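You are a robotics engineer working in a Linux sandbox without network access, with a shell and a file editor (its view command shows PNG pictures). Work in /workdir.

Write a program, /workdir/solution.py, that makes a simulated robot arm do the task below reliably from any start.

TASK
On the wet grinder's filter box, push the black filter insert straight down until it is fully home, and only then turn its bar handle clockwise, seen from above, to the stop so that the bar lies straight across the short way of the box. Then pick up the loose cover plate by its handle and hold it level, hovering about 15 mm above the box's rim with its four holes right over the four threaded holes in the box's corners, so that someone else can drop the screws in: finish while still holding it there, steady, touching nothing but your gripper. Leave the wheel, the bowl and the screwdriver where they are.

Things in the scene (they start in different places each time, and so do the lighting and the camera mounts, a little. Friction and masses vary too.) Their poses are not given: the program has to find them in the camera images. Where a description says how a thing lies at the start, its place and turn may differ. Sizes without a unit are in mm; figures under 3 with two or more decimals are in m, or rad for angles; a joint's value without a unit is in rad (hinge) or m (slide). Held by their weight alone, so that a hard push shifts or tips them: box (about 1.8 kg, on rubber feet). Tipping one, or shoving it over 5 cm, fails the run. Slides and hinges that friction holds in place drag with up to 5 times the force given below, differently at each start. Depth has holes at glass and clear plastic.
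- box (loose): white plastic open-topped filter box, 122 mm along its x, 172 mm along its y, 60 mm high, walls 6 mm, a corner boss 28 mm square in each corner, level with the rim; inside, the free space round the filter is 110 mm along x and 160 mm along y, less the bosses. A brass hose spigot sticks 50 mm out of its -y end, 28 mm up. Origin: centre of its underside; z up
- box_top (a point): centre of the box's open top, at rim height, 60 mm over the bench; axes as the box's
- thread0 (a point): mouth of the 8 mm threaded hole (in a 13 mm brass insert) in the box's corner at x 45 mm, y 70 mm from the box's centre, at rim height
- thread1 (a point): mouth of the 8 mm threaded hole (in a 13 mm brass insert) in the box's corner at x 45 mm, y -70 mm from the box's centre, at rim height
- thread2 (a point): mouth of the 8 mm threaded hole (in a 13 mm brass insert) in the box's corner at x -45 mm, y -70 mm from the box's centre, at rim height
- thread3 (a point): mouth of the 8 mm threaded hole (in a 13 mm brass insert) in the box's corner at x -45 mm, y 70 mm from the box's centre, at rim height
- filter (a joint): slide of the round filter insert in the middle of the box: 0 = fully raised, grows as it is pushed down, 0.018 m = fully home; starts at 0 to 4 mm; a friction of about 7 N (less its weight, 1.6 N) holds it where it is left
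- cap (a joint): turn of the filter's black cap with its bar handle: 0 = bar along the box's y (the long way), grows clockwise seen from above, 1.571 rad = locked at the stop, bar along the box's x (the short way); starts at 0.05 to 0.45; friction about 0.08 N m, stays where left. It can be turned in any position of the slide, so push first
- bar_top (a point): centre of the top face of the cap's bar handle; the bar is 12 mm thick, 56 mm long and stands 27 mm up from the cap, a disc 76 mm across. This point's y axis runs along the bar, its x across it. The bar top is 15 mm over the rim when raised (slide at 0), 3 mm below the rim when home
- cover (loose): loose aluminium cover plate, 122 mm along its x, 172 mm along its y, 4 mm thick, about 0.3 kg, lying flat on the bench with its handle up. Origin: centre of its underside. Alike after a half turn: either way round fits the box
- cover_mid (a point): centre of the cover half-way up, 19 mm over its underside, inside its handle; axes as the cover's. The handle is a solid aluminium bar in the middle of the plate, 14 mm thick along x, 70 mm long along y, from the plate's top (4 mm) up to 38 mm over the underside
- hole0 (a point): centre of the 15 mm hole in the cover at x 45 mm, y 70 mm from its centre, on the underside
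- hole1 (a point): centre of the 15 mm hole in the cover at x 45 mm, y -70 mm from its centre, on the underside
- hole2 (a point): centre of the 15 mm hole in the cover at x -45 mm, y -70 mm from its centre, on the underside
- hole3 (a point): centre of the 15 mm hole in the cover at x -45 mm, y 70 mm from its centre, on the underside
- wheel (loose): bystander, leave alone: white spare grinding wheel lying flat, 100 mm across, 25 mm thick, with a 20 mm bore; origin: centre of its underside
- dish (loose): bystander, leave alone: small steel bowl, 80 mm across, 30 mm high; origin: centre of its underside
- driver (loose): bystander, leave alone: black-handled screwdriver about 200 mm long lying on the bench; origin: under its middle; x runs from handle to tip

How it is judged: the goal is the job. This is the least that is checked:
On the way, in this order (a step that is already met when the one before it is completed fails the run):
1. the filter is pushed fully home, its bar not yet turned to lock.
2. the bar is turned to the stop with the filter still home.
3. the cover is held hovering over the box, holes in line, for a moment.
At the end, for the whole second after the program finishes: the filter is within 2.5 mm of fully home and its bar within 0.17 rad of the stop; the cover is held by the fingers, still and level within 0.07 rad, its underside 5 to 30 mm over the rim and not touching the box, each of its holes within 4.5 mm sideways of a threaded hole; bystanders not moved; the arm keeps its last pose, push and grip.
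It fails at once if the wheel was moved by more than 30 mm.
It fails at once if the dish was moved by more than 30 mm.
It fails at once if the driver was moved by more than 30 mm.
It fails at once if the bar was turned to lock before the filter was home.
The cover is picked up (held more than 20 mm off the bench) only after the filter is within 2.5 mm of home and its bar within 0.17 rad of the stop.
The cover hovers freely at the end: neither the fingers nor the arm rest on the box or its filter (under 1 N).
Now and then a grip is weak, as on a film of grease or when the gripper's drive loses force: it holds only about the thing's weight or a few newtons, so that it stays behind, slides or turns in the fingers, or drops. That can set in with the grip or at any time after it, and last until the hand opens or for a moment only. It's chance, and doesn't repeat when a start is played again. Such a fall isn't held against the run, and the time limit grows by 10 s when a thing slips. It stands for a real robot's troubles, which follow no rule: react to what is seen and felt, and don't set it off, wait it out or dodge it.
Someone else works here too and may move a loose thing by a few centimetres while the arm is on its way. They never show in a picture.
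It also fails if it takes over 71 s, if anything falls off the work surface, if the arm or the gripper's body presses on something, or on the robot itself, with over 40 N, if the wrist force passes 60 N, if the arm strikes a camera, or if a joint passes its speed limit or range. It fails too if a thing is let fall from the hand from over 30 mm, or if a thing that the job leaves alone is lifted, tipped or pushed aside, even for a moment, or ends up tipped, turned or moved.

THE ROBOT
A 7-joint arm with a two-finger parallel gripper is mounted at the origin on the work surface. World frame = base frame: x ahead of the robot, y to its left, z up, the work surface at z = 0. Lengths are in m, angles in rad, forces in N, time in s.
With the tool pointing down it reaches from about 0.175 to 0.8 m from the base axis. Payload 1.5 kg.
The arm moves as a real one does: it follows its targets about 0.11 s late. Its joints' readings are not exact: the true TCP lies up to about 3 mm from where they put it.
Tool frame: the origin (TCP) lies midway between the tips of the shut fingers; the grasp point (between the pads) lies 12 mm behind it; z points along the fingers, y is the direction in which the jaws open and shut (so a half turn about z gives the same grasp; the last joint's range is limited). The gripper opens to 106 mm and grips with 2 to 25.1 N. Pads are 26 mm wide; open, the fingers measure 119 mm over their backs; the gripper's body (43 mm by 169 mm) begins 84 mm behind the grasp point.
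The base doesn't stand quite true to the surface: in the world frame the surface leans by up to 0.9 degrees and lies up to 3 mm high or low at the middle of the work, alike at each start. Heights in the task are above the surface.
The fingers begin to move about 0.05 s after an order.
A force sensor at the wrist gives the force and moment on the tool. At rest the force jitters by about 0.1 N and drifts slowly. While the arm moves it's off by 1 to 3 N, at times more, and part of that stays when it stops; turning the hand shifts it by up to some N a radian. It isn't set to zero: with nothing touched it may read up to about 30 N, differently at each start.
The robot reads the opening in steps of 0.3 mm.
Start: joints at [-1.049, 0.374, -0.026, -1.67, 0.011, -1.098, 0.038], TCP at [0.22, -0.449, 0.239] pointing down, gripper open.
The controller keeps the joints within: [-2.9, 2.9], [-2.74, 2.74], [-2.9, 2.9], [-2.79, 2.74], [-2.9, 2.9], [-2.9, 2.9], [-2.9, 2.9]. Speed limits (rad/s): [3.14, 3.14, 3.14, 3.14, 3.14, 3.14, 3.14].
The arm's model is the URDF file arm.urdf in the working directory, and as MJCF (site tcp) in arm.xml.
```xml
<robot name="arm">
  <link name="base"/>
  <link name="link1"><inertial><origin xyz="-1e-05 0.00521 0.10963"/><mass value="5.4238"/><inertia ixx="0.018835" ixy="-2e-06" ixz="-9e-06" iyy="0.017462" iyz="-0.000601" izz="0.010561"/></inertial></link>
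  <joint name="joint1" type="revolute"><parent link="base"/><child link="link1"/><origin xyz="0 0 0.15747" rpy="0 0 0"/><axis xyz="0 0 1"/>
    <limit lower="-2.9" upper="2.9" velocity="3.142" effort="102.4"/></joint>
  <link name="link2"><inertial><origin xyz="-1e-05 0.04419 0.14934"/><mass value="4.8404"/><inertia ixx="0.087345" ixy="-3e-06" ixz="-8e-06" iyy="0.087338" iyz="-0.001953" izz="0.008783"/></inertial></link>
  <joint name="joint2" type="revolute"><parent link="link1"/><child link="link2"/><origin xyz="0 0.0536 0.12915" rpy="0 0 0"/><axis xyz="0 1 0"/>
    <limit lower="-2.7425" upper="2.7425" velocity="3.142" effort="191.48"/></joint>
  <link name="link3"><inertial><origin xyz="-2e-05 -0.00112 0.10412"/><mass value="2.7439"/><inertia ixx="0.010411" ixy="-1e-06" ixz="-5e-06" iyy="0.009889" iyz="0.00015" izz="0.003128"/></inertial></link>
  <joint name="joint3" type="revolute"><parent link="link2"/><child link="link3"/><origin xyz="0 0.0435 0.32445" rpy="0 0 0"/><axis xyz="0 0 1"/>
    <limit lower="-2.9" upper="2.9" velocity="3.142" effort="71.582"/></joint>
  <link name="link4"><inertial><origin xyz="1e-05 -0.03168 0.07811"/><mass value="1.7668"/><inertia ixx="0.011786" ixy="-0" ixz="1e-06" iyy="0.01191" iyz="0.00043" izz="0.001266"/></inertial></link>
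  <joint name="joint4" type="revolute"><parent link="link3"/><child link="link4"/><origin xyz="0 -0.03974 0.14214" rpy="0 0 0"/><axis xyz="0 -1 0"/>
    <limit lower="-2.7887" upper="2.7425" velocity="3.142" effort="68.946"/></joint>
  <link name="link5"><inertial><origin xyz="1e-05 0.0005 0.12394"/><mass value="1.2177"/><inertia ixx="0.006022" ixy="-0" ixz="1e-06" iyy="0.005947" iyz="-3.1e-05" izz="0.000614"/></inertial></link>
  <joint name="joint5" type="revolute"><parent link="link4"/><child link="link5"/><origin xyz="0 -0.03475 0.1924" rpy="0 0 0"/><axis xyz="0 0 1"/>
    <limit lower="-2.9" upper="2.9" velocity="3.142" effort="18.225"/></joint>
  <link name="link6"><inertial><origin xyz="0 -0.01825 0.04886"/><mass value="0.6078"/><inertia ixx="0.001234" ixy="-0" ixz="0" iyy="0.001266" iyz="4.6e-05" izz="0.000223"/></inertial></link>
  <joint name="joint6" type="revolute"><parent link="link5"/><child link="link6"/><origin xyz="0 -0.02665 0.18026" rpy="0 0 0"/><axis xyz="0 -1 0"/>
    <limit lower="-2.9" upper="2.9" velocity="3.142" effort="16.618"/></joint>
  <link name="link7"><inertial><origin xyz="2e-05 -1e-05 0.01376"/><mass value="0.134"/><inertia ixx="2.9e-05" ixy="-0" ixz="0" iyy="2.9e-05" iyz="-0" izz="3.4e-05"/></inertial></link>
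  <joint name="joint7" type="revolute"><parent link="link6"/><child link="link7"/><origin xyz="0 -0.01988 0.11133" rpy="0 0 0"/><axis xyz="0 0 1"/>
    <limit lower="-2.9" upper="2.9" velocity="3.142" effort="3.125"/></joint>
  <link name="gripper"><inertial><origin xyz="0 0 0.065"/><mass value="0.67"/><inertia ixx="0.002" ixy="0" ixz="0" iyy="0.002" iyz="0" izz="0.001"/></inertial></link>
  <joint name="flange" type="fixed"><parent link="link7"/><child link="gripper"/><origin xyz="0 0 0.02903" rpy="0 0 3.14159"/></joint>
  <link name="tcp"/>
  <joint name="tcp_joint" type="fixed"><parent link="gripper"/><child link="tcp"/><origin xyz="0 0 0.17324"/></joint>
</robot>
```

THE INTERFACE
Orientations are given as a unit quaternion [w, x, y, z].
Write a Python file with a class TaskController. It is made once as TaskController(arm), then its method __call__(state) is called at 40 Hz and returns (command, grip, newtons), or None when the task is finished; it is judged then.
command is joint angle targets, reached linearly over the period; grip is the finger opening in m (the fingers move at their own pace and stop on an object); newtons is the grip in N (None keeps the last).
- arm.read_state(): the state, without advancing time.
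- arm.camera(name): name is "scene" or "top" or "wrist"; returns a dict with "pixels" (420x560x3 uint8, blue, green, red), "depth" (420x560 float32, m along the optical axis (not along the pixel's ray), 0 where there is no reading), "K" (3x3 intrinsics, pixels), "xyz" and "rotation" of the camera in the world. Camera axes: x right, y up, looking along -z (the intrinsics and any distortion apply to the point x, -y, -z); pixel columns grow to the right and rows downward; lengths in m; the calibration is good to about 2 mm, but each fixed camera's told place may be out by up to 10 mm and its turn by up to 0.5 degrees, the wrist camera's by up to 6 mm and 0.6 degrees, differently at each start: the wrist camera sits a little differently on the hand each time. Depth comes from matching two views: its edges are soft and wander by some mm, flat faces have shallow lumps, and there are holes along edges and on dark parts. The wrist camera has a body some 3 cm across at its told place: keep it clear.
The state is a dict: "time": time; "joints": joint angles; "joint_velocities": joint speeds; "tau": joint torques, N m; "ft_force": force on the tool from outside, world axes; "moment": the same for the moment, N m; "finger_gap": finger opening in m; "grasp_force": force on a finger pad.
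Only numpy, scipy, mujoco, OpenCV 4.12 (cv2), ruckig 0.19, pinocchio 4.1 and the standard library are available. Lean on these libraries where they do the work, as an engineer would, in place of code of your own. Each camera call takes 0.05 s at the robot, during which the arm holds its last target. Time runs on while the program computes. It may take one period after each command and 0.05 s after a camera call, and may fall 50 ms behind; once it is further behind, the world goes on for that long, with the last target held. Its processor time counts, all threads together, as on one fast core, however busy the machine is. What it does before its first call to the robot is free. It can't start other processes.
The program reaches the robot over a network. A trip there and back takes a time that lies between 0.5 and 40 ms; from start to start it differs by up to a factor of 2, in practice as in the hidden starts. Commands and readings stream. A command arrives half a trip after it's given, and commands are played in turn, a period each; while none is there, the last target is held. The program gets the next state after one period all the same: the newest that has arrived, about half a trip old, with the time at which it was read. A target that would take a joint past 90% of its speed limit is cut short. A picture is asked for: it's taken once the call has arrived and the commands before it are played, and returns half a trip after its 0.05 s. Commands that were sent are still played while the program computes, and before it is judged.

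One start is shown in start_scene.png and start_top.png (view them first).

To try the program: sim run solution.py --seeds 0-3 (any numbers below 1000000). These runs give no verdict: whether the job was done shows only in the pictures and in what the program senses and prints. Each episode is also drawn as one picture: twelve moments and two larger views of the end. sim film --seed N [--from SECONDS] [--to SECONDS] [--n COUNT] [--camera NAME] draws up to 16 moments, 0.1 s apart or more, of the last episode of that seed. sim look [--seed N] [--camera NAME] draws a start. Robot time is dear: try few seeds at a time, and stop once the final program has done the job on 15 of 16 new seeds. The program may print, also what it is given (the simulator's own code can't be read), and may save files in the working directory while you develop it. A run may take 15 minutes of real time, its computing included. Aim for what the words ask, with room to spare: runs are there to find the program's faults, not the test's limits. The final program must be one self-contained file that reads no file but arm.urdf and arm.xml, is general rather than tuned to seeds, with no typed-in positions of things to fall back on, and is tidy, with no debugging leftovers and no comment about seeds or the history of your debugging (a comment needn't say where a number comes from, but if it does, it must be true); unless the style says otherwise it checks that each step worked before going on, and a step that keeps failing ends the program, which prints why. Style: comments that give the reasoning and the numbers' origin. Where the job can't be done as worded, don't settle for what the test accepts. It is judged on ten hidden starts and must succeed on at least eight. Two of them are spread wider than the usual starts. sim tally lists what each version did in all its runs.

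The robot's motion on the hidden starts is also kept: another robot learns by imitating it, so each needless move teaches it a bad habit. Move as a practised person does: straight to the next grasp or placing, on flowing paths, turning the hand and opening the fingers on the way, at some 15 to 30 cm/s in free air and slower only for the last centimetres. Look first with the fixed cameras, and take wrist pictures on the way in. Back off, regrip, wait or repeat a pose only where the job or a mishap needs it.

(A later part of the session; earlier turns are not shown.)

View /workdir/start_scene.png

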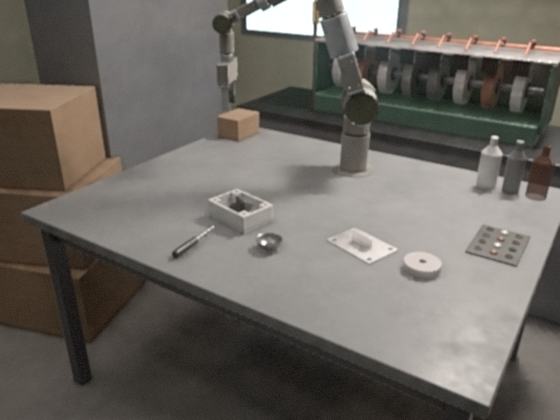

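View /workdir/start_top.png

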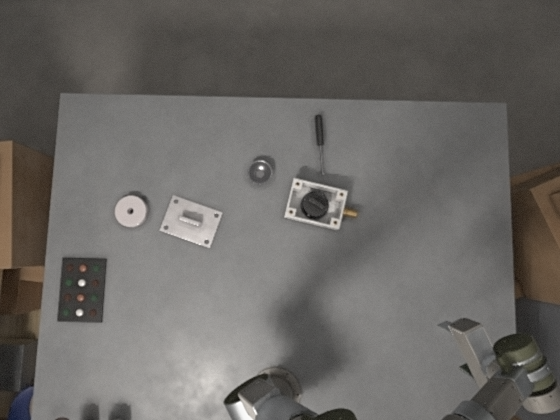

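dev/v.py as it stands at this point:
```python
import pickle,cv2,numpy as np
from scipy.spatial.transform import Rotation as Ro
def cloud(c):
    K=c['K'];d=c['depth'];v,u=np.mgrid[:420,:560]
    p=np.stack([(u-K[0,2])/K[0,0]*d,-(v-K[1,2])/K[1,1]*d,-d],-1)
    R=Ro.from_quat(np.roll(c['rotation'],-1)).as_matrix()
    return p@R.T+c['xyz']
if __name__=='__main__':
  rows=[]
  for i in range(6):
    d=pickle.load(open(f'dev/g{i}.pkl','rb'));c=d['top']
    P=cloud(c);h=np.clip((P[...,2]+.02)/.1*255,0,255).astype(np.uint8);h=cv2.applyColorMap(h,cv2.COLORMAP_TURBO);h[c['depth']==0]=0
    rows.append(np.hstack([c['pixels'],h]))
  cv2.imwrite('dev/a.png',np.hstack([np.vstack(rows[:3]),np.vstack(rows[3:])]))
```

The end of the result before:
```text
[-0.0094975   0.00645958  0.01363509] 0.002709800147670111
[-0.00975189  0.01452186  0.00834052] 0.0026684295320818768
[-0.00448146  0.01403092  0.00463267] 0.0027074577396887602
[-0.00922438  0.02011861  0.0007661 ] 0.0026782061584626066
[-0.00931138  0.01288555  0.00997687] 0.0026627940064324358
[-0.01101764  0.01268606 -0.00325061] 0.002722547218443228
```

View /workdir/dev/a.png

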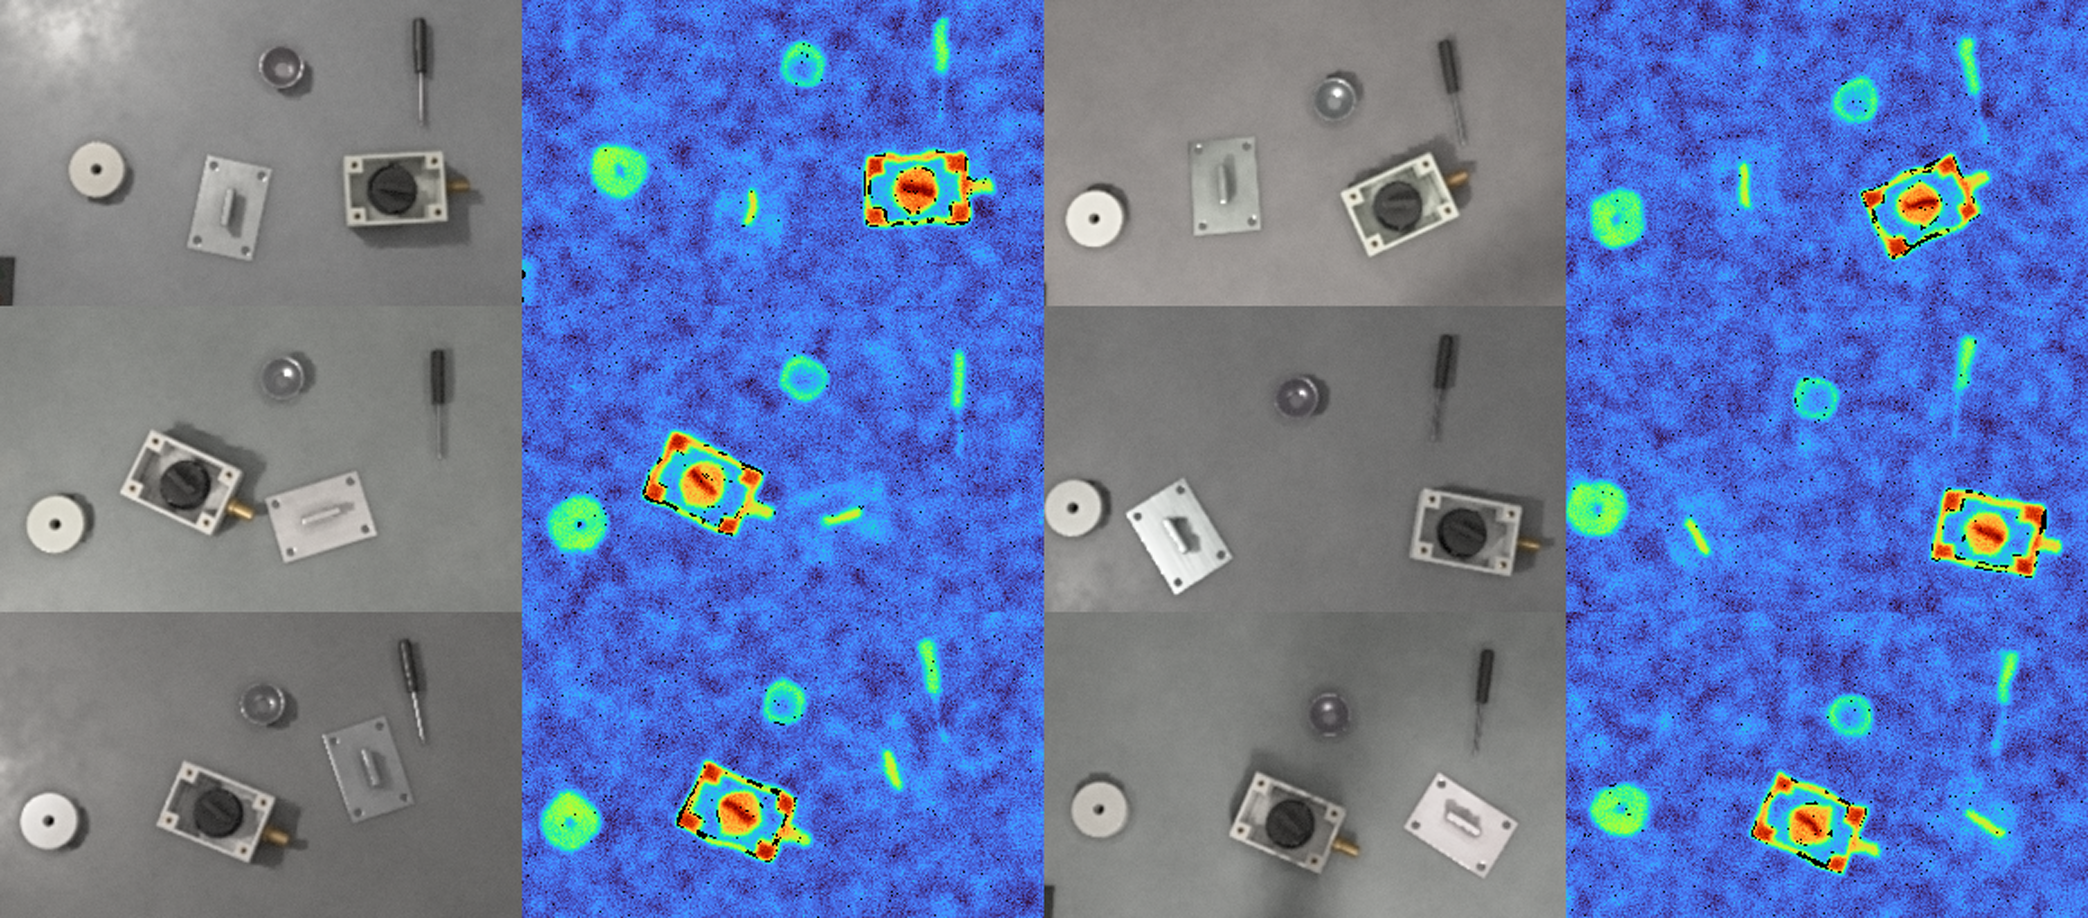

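```bash
cd /workdir; cat > dev/probe.py <<'E'
import numpy as np, pickle, os, cv2, mujoco
from scipy.spatial.transform import Rotation as Ro
def cloud(c):
    K=c['K'];d=c['depth'];v,u=np.mgrid[:420,:560]
    p=np.stack([(u-K[0,2])/K[0,0]*d,-(v-K[1,2])/K[1,1]*d,-d],-1)
    return p@Ro.from_quat(np.roll(c['rotation'],-1)).as_matrix().T+c['xyz']
def find(c):
    P=cloud(c)
    ok=(c['depth']>0)&(abs(P[...,2])<.09)&(P[...,0]>.25)&(P[...,0]<.8)&(abs(P[...,1])<.5)
    p=P[ok][::7];A=np.c_[p[:,:2],np.ones(len(p))];k=np.ones(len(p),bool)
    for t in(.02,.01,.006,.006):
        w=np.linalg.lstsq(A[k],p[k,2],rcond=None)[0];k=abs(A@w-p[:,2])<t
    H=P[...,2]-P[...,:2]@w[:2]-w[2]
    def rect(m):
        (x,y),(a,b),t=cv2.minAreaRect(P[m][:,:2].astype(np.float32));t=np.radians(t)
        return np.array([x,y,t if a>b else t+np.pi/2]),max(a,b),min(a,b)
    box=rect(ok&(H>.048))[0]
    bar=rect(ok&(H>.06)&(np.linalg.norm(P[...,:2]-box[:2],axis=-1)<.04))[0]
    n,L=cv2.connectedComponents((ok&(H>.017)).astype(np.uint8))
    for i in range(1,n):
        m=L==i
        if m.sum()>30:
            r,a,b=rect(m)
            if .05<a<.09 and b<.03 and c['pixels'][m].mean()>80: cov=r
    return box,bar,cov
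class TaskController:
    def __init__(s, arm):
        s.arm=arm;s.m=mujoco.MjModel.from_xml_path('arm.xml');s.d=mujoco.MjData(s.m);s.g=s.run();s.log=[];s.pics=[];s.grip=.106
    def fk(s,q):
        s.d.qpos[:]=q;mujoco.mj_kinematics(s.m,s.d);mujoco.mj_comPos(s.m,s.d);return s.d.site_xpos[0].copy(),s.d.site_xmat[0].reshape(3,3).copy()
    def ik(s,x):
        Rt=Ro.from_euler('z',x[3]).as_matrix()@np.diag([1,-1,-1.])
        for _ in range(3):
            p,R=s.fk(s.q);J=np.zeros((6,7));mujoco.mj_jacSite(s.m,s.d,J[:3],J[3:],0)
            e=np.r_[x[:3]-p,Ro.from_matrix(Rt@R.T).as_rotvec()];Ji=np.linalg.pinv(J);n=np.zeros(7);n[2]=-.02*s.q[2]
            s.q=s.q+Ji@e+(np.eye(7)-Ji@J)@n
    def pic(s,n,tag):
        c=s.arm.camera(n);c.update(tag=tag,name=n,st=s.st,after=s.arm.read_state());s.pics.append(c);return c
    def go(s,x,T,pics=()):
        x0=s.x.copy();N=int(T*40)
        for i in range(1,N+1):
            u=i/N;s.x=x0+(np.array(x)-x0)*u**3*(10-15*u+6*u*u);s.ik(s.x);yield
            if any(i==int(p*N) for p in pics): s.pic('wrist','moving')
    def wait(s,T):
        for i in range(int(T*40)): yield
    def run(s):
        s.q=s.st['joints'].copy();p,R=s.fk(s.q);s.x=np.r_[p,np.arctan2(R[1,0],R[0,0])]
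        box,bar,cov=find(s.pic('top','top'));s.pic('wrist','start');print(box,bar,cov)
        y=bar[2]%np.pi;s.grip=.04
        yield from s.go([*box[:2],.15,y],3,(.65,.8));yield from s.wait(.5);s.pic('wrist','box')
        yield from s.go([*box[:2],.10,y],.8);yield from s.wait(.3);s.pic('wrist','boxlow');s.pic('top','over');s.pic('scene','over')
        y=(cov[2]+np.pi/2)%np.pi-np.pi/2
        yield from s.go([*box[:2],.15,s.x[3]],.6)
        yield from s.go([*cov[:2],.12,y],2.2,(.65,.8));yield from s.wait(.5);s.pic('wrist','cover')
        yield from s.go([*cov[:2],.06,y],.8);yield from s.wait(.3);s.pic('wrist','coverlow')
        i=0
        while os.path.exists(f'/workdir/dev/p{i}.pkl'): i+=1
        pickle.dump((s.pics,s.log),open(f'/workdir/dev/p{i}.pkl','wb'))
    def __call__(s, st):
        s.st=st
        try: next(s.g)
        except StopIteration: return None
        s.log.append((st,s.q.copy()))
        return s.q,s.grip,20
E
sim run dev/probe.py --seeds 2-4
cat > dev/v4.py <<'E'
import pickle,cv2,numpy as np,sys
sys.path.insert(0,'dev')
from v import cloud
rows=[]
for i in range(3):
    pics,log=pickle.load(open(f'dev/p{i}.pkl','rb'))
    pics=[c for c in pics if c['tag'] in('box','boxlow','cover','coverlow')]
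    rows.append(np.hstack([c['pixels'] for c in pics]))
    if i==0:
      hs=[]
      for c in pics:
        H=cloud(c)[...,2];h=cv2.applyColorMap(np.clip((H+.01)/.1*255,0,255).astype(np.uint8),cv2.COLORMAP_TURBO);h[c['depth']==0]=0;hs.append(h)
      rows.append(np.hstack(hs))
cv2.imwrite('dev/a.png',np.vstack(rows))
E
python3 dev/v4.py
```

View /workdir/dev/a.png

```text
seed 2: ran (11.42 s)
  peaks (forces smoothed over 0.04 s; joint_speed as a share of its limit): {'wrist_N': 1.76, 'joint_speed': 0.34}; upsets: ['cover was moved 19 mm at 6.9 s']
  printed:
    [ 0.42356992 -0.1374799   1.1940091 ] [0.         0.         1.57079633] [ 0.6206156  -0.12419589  0.32591153]
seed 3: ran (11.42 s)
  peaks (forces smoothed over 0.04 s; joint_speed as a share of its limit): {'wrist_N': 2.08, 'joint_speed': 0.54}; upsets: ['cover was moved 25 mm at 6.7 s']
  printed:
    [ 0.53675622 -0.14691117  1.62066153] [ 0.53695935 -0.14167902  1.44537662] [0.49971557 0.14950131 3.01210057]
seed 4: ran (11.42 s)
  peaks (forces smoothed over 0.04 s; joint_speed as a share of its limit): {'wrist_N': 3.02, 'joint_speed': 0.25}
  printed:
    [0.51212573 0.11984238 1.19510113] [0.51258314 0.12018877 0.85878496] [ 0.51715833 -0.19238645  0.97125598]
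seed 2 drawn, picture: /workdir/pics/film_9_2.png
seed 3 drawn, picture: /workdir/pics/film_9_3.png
seed 4 drawn, picture: /workdir/pics/film_9_4.png
3 run
```

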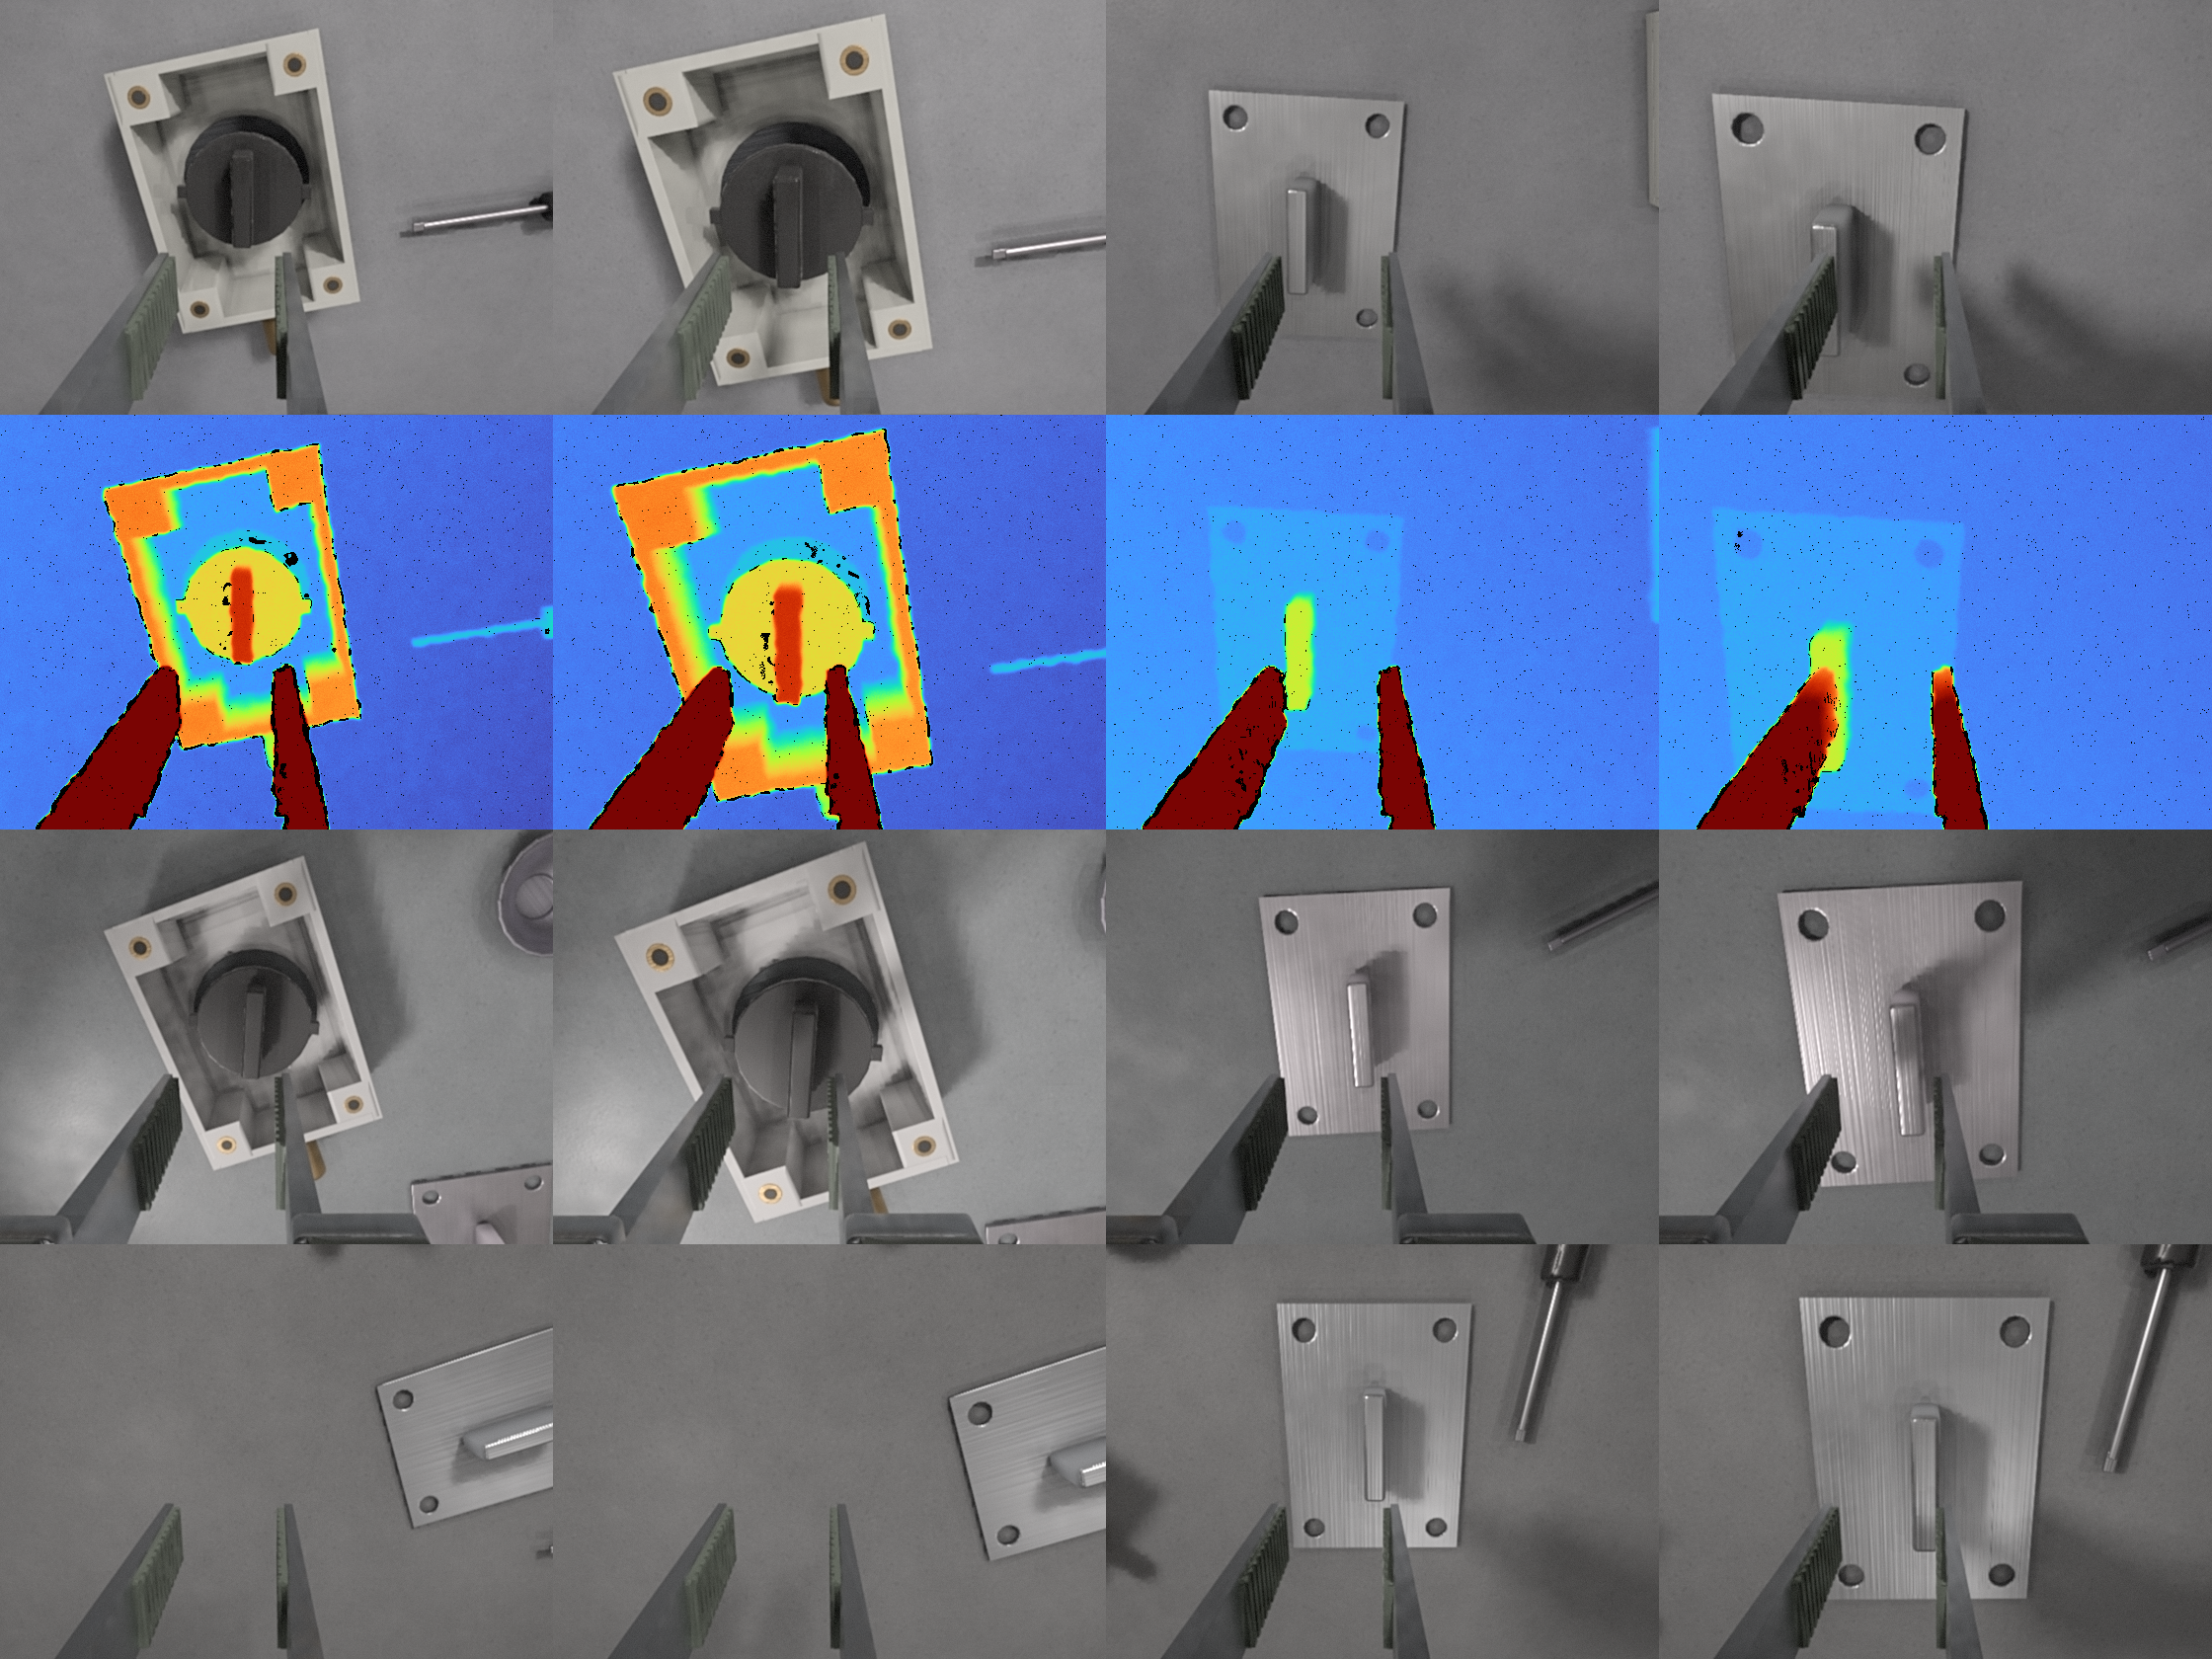

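```bash
cd /workdir; cat > dev/v5.py <<'E'
import pickle,cv2,numpy as np,sys,mujoco
np.set_printoptions(precision=4,suppress=True,linewidth=200)
from scipy.spatial.transform import Rotation as Ro
sys.path.insert(0,'dev')
from v import cloud
m=mujoco.MjModel.from_xml_path('arm.xml');D=mujoco.MjData(m)
def fk(q):
    D.qpos[:]=q;mujoco.mj_kinematics(m,D);return D.site_xpos[0].copy(),D.site_xmat[0].reshape(3,3).copy()
rows=[]
for i in range(3):
    pics,log=pickle.load(open(f'dev/p{i}.pkl','rb'))
    for c in pics:
        if c['name']!='wrist':continue
        p,R=fk(c['after']['joints']);P=cloud(c);k=(c['depth']>0)&(P[...,2]<.012);q=P[k][::5];A=np.c_[q[:,:2],np.ones(len(q))];k=np.ones(len(q),bool)
        for t in(.01,.005,.002,.0015,.0015):
            w=np.linalg.lstsq(A[k],q[k,2],rcond=None)[0];k=abs(A@w-q[:,2])<t
        print(c['tag'],c['st']['time'],c['after']['time'],R.T@(c['xyz']-p),'plane',w[:2],round(w@[*p[:2],1],4),np.std((A@w-q[:,2])[k]).round(4))
    rows.append(np.hstack([c['pixels'] for c in pics if c['tag']=='moving']))
    if i==1:
        for st,q in log[::8]: print(round(st['time'],3),fk(q)[0],(fk(st['joints'])[0]-fk(q)[0])*1e3,st['joints']-q,st['ft_force'].round(1),st['moment'].round(2),st['finger_gap'])
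        cv2.imwrite('dev/b.png',cv2.resize(np.hstack([c['pixels'] for c in pics if c['tag']=='over']),None,fx=1.8,fy=1.8))
cv2.imwrite('dev/a.png',np.vstack(rows))
E
python3 dev/v5.py
```

View /workdir/dev/a.png

View /workdir/dev/b.png

```text
start 0.0 0.1667 [ 0.0805  0.0197 -0.1525] plane [-0.0066  0.0137] 0.0035 0.0007
moving 2.1167 2.2083 [ 0.0669  0.0251 -0.1549] plane [-0.0125  0.0116] 0.0038 0.0007
moving 2.6583 2.75 [ 0.0737  0.0196 -0.1539] plane [-0.0125  0.0088] 0.0038 0.0007
box 3.85 3.9417 [ 0.0805  0.0198 -0.1525] plane [-0.0122  0.0073] 0.0038 0.0006
boxlow 5.0417 5.1417 [ 0.0804  0.0197 -0.1525] plane [-0.0124  0.0074] 0.0034 0.0006
moving 7.3417 7.4333 [ 0.0794  0.0266 -0.1539] plane [-0.0103  0.0136] 0.0066 0.0006
moving 7.7583 7.85 [ 0.0819  0.0234 -0.1532] plane [-0.0085  0.0146] 0.0073 0.0006
cover 8.8 8.9 [ 0.0805  0.0198 -0.1525] plane [-0.0074  0.0153] 0.0076 0.0006
coverlow 10.0 10.1 [ 0.0805  0.0197 -0.1526] plane [-0.0076  0.0161] 0.0071 0.0006
start 0.0 0.1667 [ 0.0805  0.0197 -0.1525] plane [-0.0089  0.013 ] -0.0048 0.0007
moving 2.1167 2.2083 [ 0.0666  0.0361 -0.155 ] plane [-0.0079  0.0116] -0.0015 0.0007
moving 2.6583 2.75 [ 0.0709  0.0257 -0.154 ] plane [-0.0097  0.0103] -0.001 0.0007
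box 3.85 3.9417 [ 0.0804  0.0198 -0.1525] plane [-0.0095  0.0096] -0.0007 0.0007
boxlow 5.0417 5.1417 [ 0.0804  0.0198 -0.1525] plane [-0.0095  0.0099] -0.001 0.0006
moving 7.3417 7.4333 [ 0.09    0.0127 -0.1537] plane [-0.0107  0.0084] -0.0035 0.0006
moving 7.7583 7.85 [ 0.086   0.0158 -0.1532] plane [-0.0111  0.0083] -0.0043 0.0006
cover 8.8 8.9 [ 0.0804  0.0198 -0.1525] plane [-0.0112  0.0083] -0.0047 0.0006
coverlow 10.0 10.1 [ 0.0805  0.0198 -0.1526] plane [-0.0113  0.0087] -0.005 0.0006
0.0 [ 0.2189 -0.4456  0.236 ] [-0.0017 -0.0032  0.0005] [-0.0024  0.0043  0.0013  0.0069  0.0018 -0.0102 -0.0019] [-13.6  -1.1  -4.2] [-0.04  0.36  0.11] 0.10586400000000001
0.367 [ 0.22   -0.4434  0.2357] [-1.8747 -0.0944 -0.7116] [-0.0006  0.0041 -0.0054  0.0038  0.0042 -0.0056  0.0005] [-13.9  -0.4  -4.5] [-0.01  0.39  0.08] 0.09055200000000001
0.567 [ 0.2255 -0.4327  0.234 ] [-5.5216 -9.0985  1.0095] [-0.0125  0.0125 -0.0091  0.021   0.0041 -0.0098  0.0117] [-13.9  -1.2  -4.5] [-0.07  0.38  0.09] 0.04752000000000001
0.767 [ 0.2378 -0.4091  0.2304] [-10.9886 -20.4595   2.9743] [-0.0313  0.0241 -0.0141  0.0436  0.0054 -0.0198  0.0251] [-13.8  -1.   -4. ] [-0.07  0.37  0.07] 0.040128000000000004
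0.967 [ 0.2575 -0.3712  0.2247] [-16.9184 -32.5945   5.0907] [-0.0542  0.0333 -0.021   0.0624  0.0066 -0.0287  0.0359] [-13.5  -1.6  -4.7] [-0.06  0.39  0.06] 0.040128000000000004
1.167 [ 0.2841 -0.3198  0.2169] [-22.6473 -44.0699   7.1611] [-0.0802  0.0353 -0.03    0.0707  0.0074 -0.034   0.0398] [-13.8  -1.2  -4.1] [-0.08  0.37  0.03] 0.040128000000000004
1.367 [ 0.3162 -0.2579  0.2074] [-27.1024 -53.161    8.8904] [-0.1059  0.0264 -0.039   0.0636  0.008  -0.0347  0.0357] [-12.1  -1.6  -5. ] [-0.05  0.36  0.04] 0.040128000000000004
1.567 [ 0.3518 -0.1893  0.197 ] [-29.7835 -58.7774  10.0356] [-0.1256  0.0059 -0.0442  0.0409  0.0104 -0.0312  0.0284] [-12.5  -2.3  -4.2] [-0.06  0.35  0.01] 0.040128000000000004
1.767 [ 0.3883 -0.1189  0.1863] [-30.4489 -60.3076  10.5677] [-0.1334 -0.0211 -0.041   0.0077  0.0158 -0.0231  0.0259] [-11.5  -2.7  -4.7] [-0.03  0.33 -0.04] 0.040128000000000004
1.967 [ 0.4232 -0.0516  0.1761] [-29.7866 -57.3388  10.3092] [-0.1264 -0.0452 -0.0293 -0.0276  0.0212 -0.0111  0.0322] [-11.4  -1.5  -3.9] [-0.01  0.31 -0.07] 0.040128000000000004
2.258 [0.4542 0.0081 0.167 ] [-14.0383 -24.1783   4.6841] [-0.0568 -0.0324 -0.0019 -0.0322  0.0142  0.0043  0.0267] [-9.6  1.2 -5. ] [ 0.22  0.19 -0.08] 0.040128000000000004
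2.458 [0.4791 0.0562 0.1597] [-21.5661 -40.8655   7.0445] [-0.0859 -0.0539 -0.0004 -0.061   0.0149  0.0112  0.0499] [-10.8  -1.   -3.4] [ 0.07  0.3  -0.11] 0.040128000000000004
2.658 [0.497  0.0906 0.1544] [-15.7583 -28.4226   4.7179] [-0.0657 -0.0435  0.0142 -0.0563  0.0049  0.0135  0.0493] [-10.7  -0.8  -3.6] [ 0.05  0.31 -0.14] 0.040128000000000004
2.95 [0.5074 0.1108 0.1514] [ -8.684  -18.7143   2.9687] [-0.0473 -0.0281  0.0199 -0.0387 -0.0075  0.0086  0.0374] [-10.7  -1.   -3.9] [-0.05  0.29 -0.14] 0.040128000000000004
3.15 [0.5116 0.1188 0.1502] [-3.553  -6.6063  0.7342] [-0.033  -0.014   0.0297 -0.022  -0.0145  0.0045  0.0268] [-10.7  -0.8  -3.9] [ 0.02  0.3  -0.12] 0.040128000000000004
3.35 [0.5121 0.1198 0.15  ] [-0.5821 -0.8585 -0.0378] [-0.0199 -0.0055  0.0256 -0.0093 -0.0142  0.001   0.015 ] [-10.4  -0.6  -4. ] [ 0.03  0.33 -0.11] 0.040128000000000004
3.55 [0.5121 0.1198 0.15  ] [-0.0916 -0.136   0.0065] [-0.0008 -0.0003  0.0011 -0.0006 -0.001  -0.      0.0009] [-10.6  -0.9  -4.2] [ 0.02  0.32 -0.12] 0.040128000000000004
3.75 [0.5121 0.1198 0.15  ] [-0.0174 -0.1937  0.063 ] [-0.0003 -0.0002 -0.     -0.0001 -0.0001 -0.0001 -0.0001] [-10.5  -0.9  -4. ] [ 0.02  0.31 -0.12] 0.040128000000000004
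4.042 [0.5121 0.1198 0.1485] [ 0.0053 -0.1502  1.5028] [-0.0144 -0.0055  0.0194 -0.004  -0.0103 -0.0032  0.0095] [-10.7  -0.9  -4.2] [ 0.03  0.31 -0.12] 0.040128000000000004
4.242 [0.5121 0.1198 0.1336] [ 0.2395  0.0029 13.6236] [-0.0172 -0.0231  0.0236  0.007  -0.01   -0.0307  0.0094] [-10.6  -1.3  -4.1] [ 0.03  0.32 -0.12] 0.040128000000000004
4.442 [0.5121 0.1198 0.1113] [ 0.9664  0.502  19.0588] [-0.0134 -0.0304  0.019   0.0132 -0.0071 -0.0429  0.0068] [-10.6  -1.3  -4.2] [ 0.02  0.33 -0.12] 0.040128000000000004
4.642 [0.5121 0.1198 0.1004] [-0.1742  0.161   7.9481] [-0.0094 -0.0142  0.0134  0.0034 -0.0072 -0.0198  0.0066] [-10.4  -1.1  -4.6] [ 0.02  0.31 -0.13] 0.040128000000000004
4.842 [0.5121 0.1198 0.1   ] [-0.1502  0.0319  0.1394] [-0.0021 -0.0007  0.0031 -0.0005 -0.0022 -0.0012  0.0019] [-10.6  -0.9  -4. ] [ 0.03  0.32 -0.13] 0.040128000000000004
5.042 [0.5121 0.1198 0.1   ] [-0.2064 -0.0382  0.0147] [-0.001  -0.0006  0.0015 -0.0009 -0.0012  0.0001  0.001 ] [-10.7  -0.9  -4.2] [ 0.02  0.32 -0.12] 0.040128000000000004
5.517 [0.5121 0.1198 0.1138] [ -0.6193  -0.2523 -13.614 ] [-0.0053  0.0185  0.0072 -0.0139 -0.0076  0.0307  0.0066] [-10.6  -0.9  -4.5] [ 0.01  0.32 -0.11] 0.040128000000000004
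5.717 [0.5121 0.1198 0.1424] [ -0.5191  -0.1823 -24.7112] [-0.0042  0.0338  0.0059 -0.0243 -0.0074  0.0556  0.0065] [-10.5  -1.4  -3.6] [ 0.    0.3  -0.12] 0.040128000000000004
5.917 [0.5121 0.1198 0.15  ] [ 0.7876  0.0977 -4.7481] [-0.0046  0.0047  0.0065 -0.0073 -0.0051  0.0148  0.0044] [-10.9  -1.3  -3.8] [ 0.03  0.32 -0.15] 0.040128000000000004
6.117 [0.5122 0.117  0.1497] [-0.4133  2.7906  0.0508] [ 0.0004 -0.001   0.0067 -0.0009 -0.0038 -0.0005  0.0095] [-10.9  -0.9  -4.6] [ 0.03  0.33 -0.12] 0.040128000000000004
6.317 [0.5124 0.1034 0.1484] [-0.3077 13.1913  1.5682] [ 0.0193  0.0005  0.0071  0.0071 -0.0037 -0.0066  0.0298] [-11.1  -0.8  -4.2] [ 0.02  0.35 -0.13] 0.040128000000000004
6.517 [0.5128 0.0753 0.1457] [-0.1129 25.0569  2.2063] [ 0.0422  0.0025  0.0068  0.0129 -0.0039 -0.0105  0.0574] [-10.6  -0.3  -4.2] [ 0.06  0.34 -0.12] 0.040128000000000004
6.717 [0.5135 0.0339 0.1417] [-0.3346 35.8341  2.9287] [ 0.065   0.0006  0.0054  0.012  -0.0032 -0.0122  0.0834] [-10.8  -0.3  -4.3] [ 0.04  0.3  -0.13] 0.040128000000000004
6.917 [ 0.5143 -0.0164  0.1369] [-0.2075 43.0928  4.4668] [ 0.082  -0.0068  0.0025  0.0038 -0.0016 -0.01    0.1002] [-10.5  -0.1  -3.7] [ 0.04  0.31 -0.13] 0.040128000000000004
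7.117 [ 0.5152 -0.0692  0.1318] [-0.4049 44.7913  4.7977] [ 0.0875 -0.0143 -0.0011 -0.0094  0.0003 -0.0042  0.1027] [-10.2  -0.9  -4.7] [ 0.03  0.3  -0.13] 0.040128000000000004
7.317 [ 0.516  -0.1179  0.1272] [-1.9044 40.4215  3.765 ] [ 0.0795 -0.0188 -0.0049 -0.0222  0.003   0.0016  0.0909] [-9.8 -1.1 -3.2] [ 0.02  0.31 -0.11] 0.040128000000000004
7.608 [ 0.5166 -0.1562  0.1235] [-0.0253 33.6756  2.9305] [ 0.0602 -0.0184 -0.0009 -0.024   0.0049  0.0057  0.0623] [-10.    1.8  -3.4] [ 0.21  0.27 -0.11] 0.040128000000000004
7.9 [ 0.517  -0.1806  0.1211] [-0.9215  9.1484  0.488 ] [ 0.0177 -0.0062 -0.0025 -0.0106  0.0008  0.004   0.0226] [-10.   -1.6  -4.3] [-0.07  0.31 -0.13] 0.040128000000000004
8.1 [ 0.5171 -0.191   0.1201] [0.4576 9.7319 0.848 ] [ 0.0155 -0.0065  0.0016 -0.0091  0.0002  0.003   0.0176] [-10.8  -1.5  -4.5] [-0.01  0.32 -0.13] 0.040128000000000004
8.3 [ 0.5172 -0.1924  0.12  ] [ 0.2278  1.7147 -0.0797] [ 0.001  -0.0011  0.0028 -0.0019 -0.0018  0.0007  0.0036] [-10.5  -0.5  -4. ] [ 0.02  0.32 -0.12] 0.040128000000000004
8.5 [ 0.5172 -0.1924  0.12  ] [0.1841 0.4525 0.016 ] [ 0.0003 -0.0002  0.0008 -0.0002 -0.0005  0.      0.0001] [-10.7  -0.6  -4.2] [ 0.05  0.31 -0.12] 0.040128000000000004
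8.7 [ 0.5172 -0.1924  0.12  ] [0.0908 0.2312 0.0341] [ 0.0003 -0.0001  0.0003 -0.0001 -0.0002 -0.     -0.0001] [-10.6  -0.6  -4.3] [ 0.02  0.33 -0.13] 0.040128000000000004
9.0 [ 0.5172 -0.1924  0.1182] [0.0434 0.1286 1.7904] [-0.0009 -0.0028  0.0016  0.001  -0.0011 -0.0039  0.0009] [-10.6  -0.8  -4.2] [ 0.03  0.31 -0.12] 0.040128000000000004
9.2 [ 0.5172 -0.1924  0.1003] [ 1.2379 -1.2273 17.0097] [-0.0026 -0.0236  0.002   0.0144 -0.0015 -0.0347  0.0011] [-10.7  -0.7  -3.2] [ 0.03  0.3  -0.13] 0.040128000000000004
9.4 [ 0.5172 -0.1924  0.0735] [ 0.4623 -0.4779 22.4831] [-0.0019 -0.0335  0.0018  0.0152 -0.0007 -0.048   0.0007] [-10.9  -0.5  -4. ] [ 0.05  0.32 -0.14] 0.040128000000000004
9.6 [ 0.5172 -0.1924  0.0604] [-0.4066  0.1436  9.3894] [-0.001  -0.0146  0.0013  0.0055 -0.0006 -0.0222  0.0005] [-10.7  -0.7  -4.3] [ 0.02  0.32 -0.13] 0.040128000000000004
9.8 [ 0.5172 -0.1924  0.06  ] [-0.1466  0.0545  0.1776] [-0.0002 -0.0001  0.0003  0.0004 -0.0002 -0.0016  0.0002] [-10.6  -1.   -4.2] [ 0.02  0.32 -0.13] 0.040128000000000004
start 0.0 0.1667 [ 0.0805  0.0197 -0.1525] plane [-0.0139  0.0072] -0.0031 0.0007
moving 2.1167 2.2083 [ 0.0687  0.0268 -0.1548] plane [-0.0042  0.0067] -0.0014 0.0007
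moving 2.6583 2.75 [ 0.0743  0.0208 -0.1538] plane [-0.0023  0.0092] -0.0009 0.0007
box 3.85 3.9417 [ 0.0805  0.0198 -0.1525] plane [-0.0024  0.0101] -0.0008 0.0007
boxlow 5.0417 5.1417 [ 0.0805  0.0197 -0.1525] plane [-0.0024  0.0101] -0.0009 0.0006
moving 7.3417 7.4333 [ 0.075   0.0118 -0.1538] plane [-0.0031  0.0063] -0.0018 0.0006
moving 7.7583 7.85 [ 0.0769  0.0158 -0.1533] plane [-0.0042  0.0053] -0.0021 0.0006
cover 8.8 8.9 [ 0.0805  0.0198 -0.1525] plane [-0.005   0.0049] -0.0023 0.0006
coverlow 10.0 10.1 [ 0.0805  0.0197 -0.1525] plane [-0.0045  0.0054] -0.0023 0.0006
```

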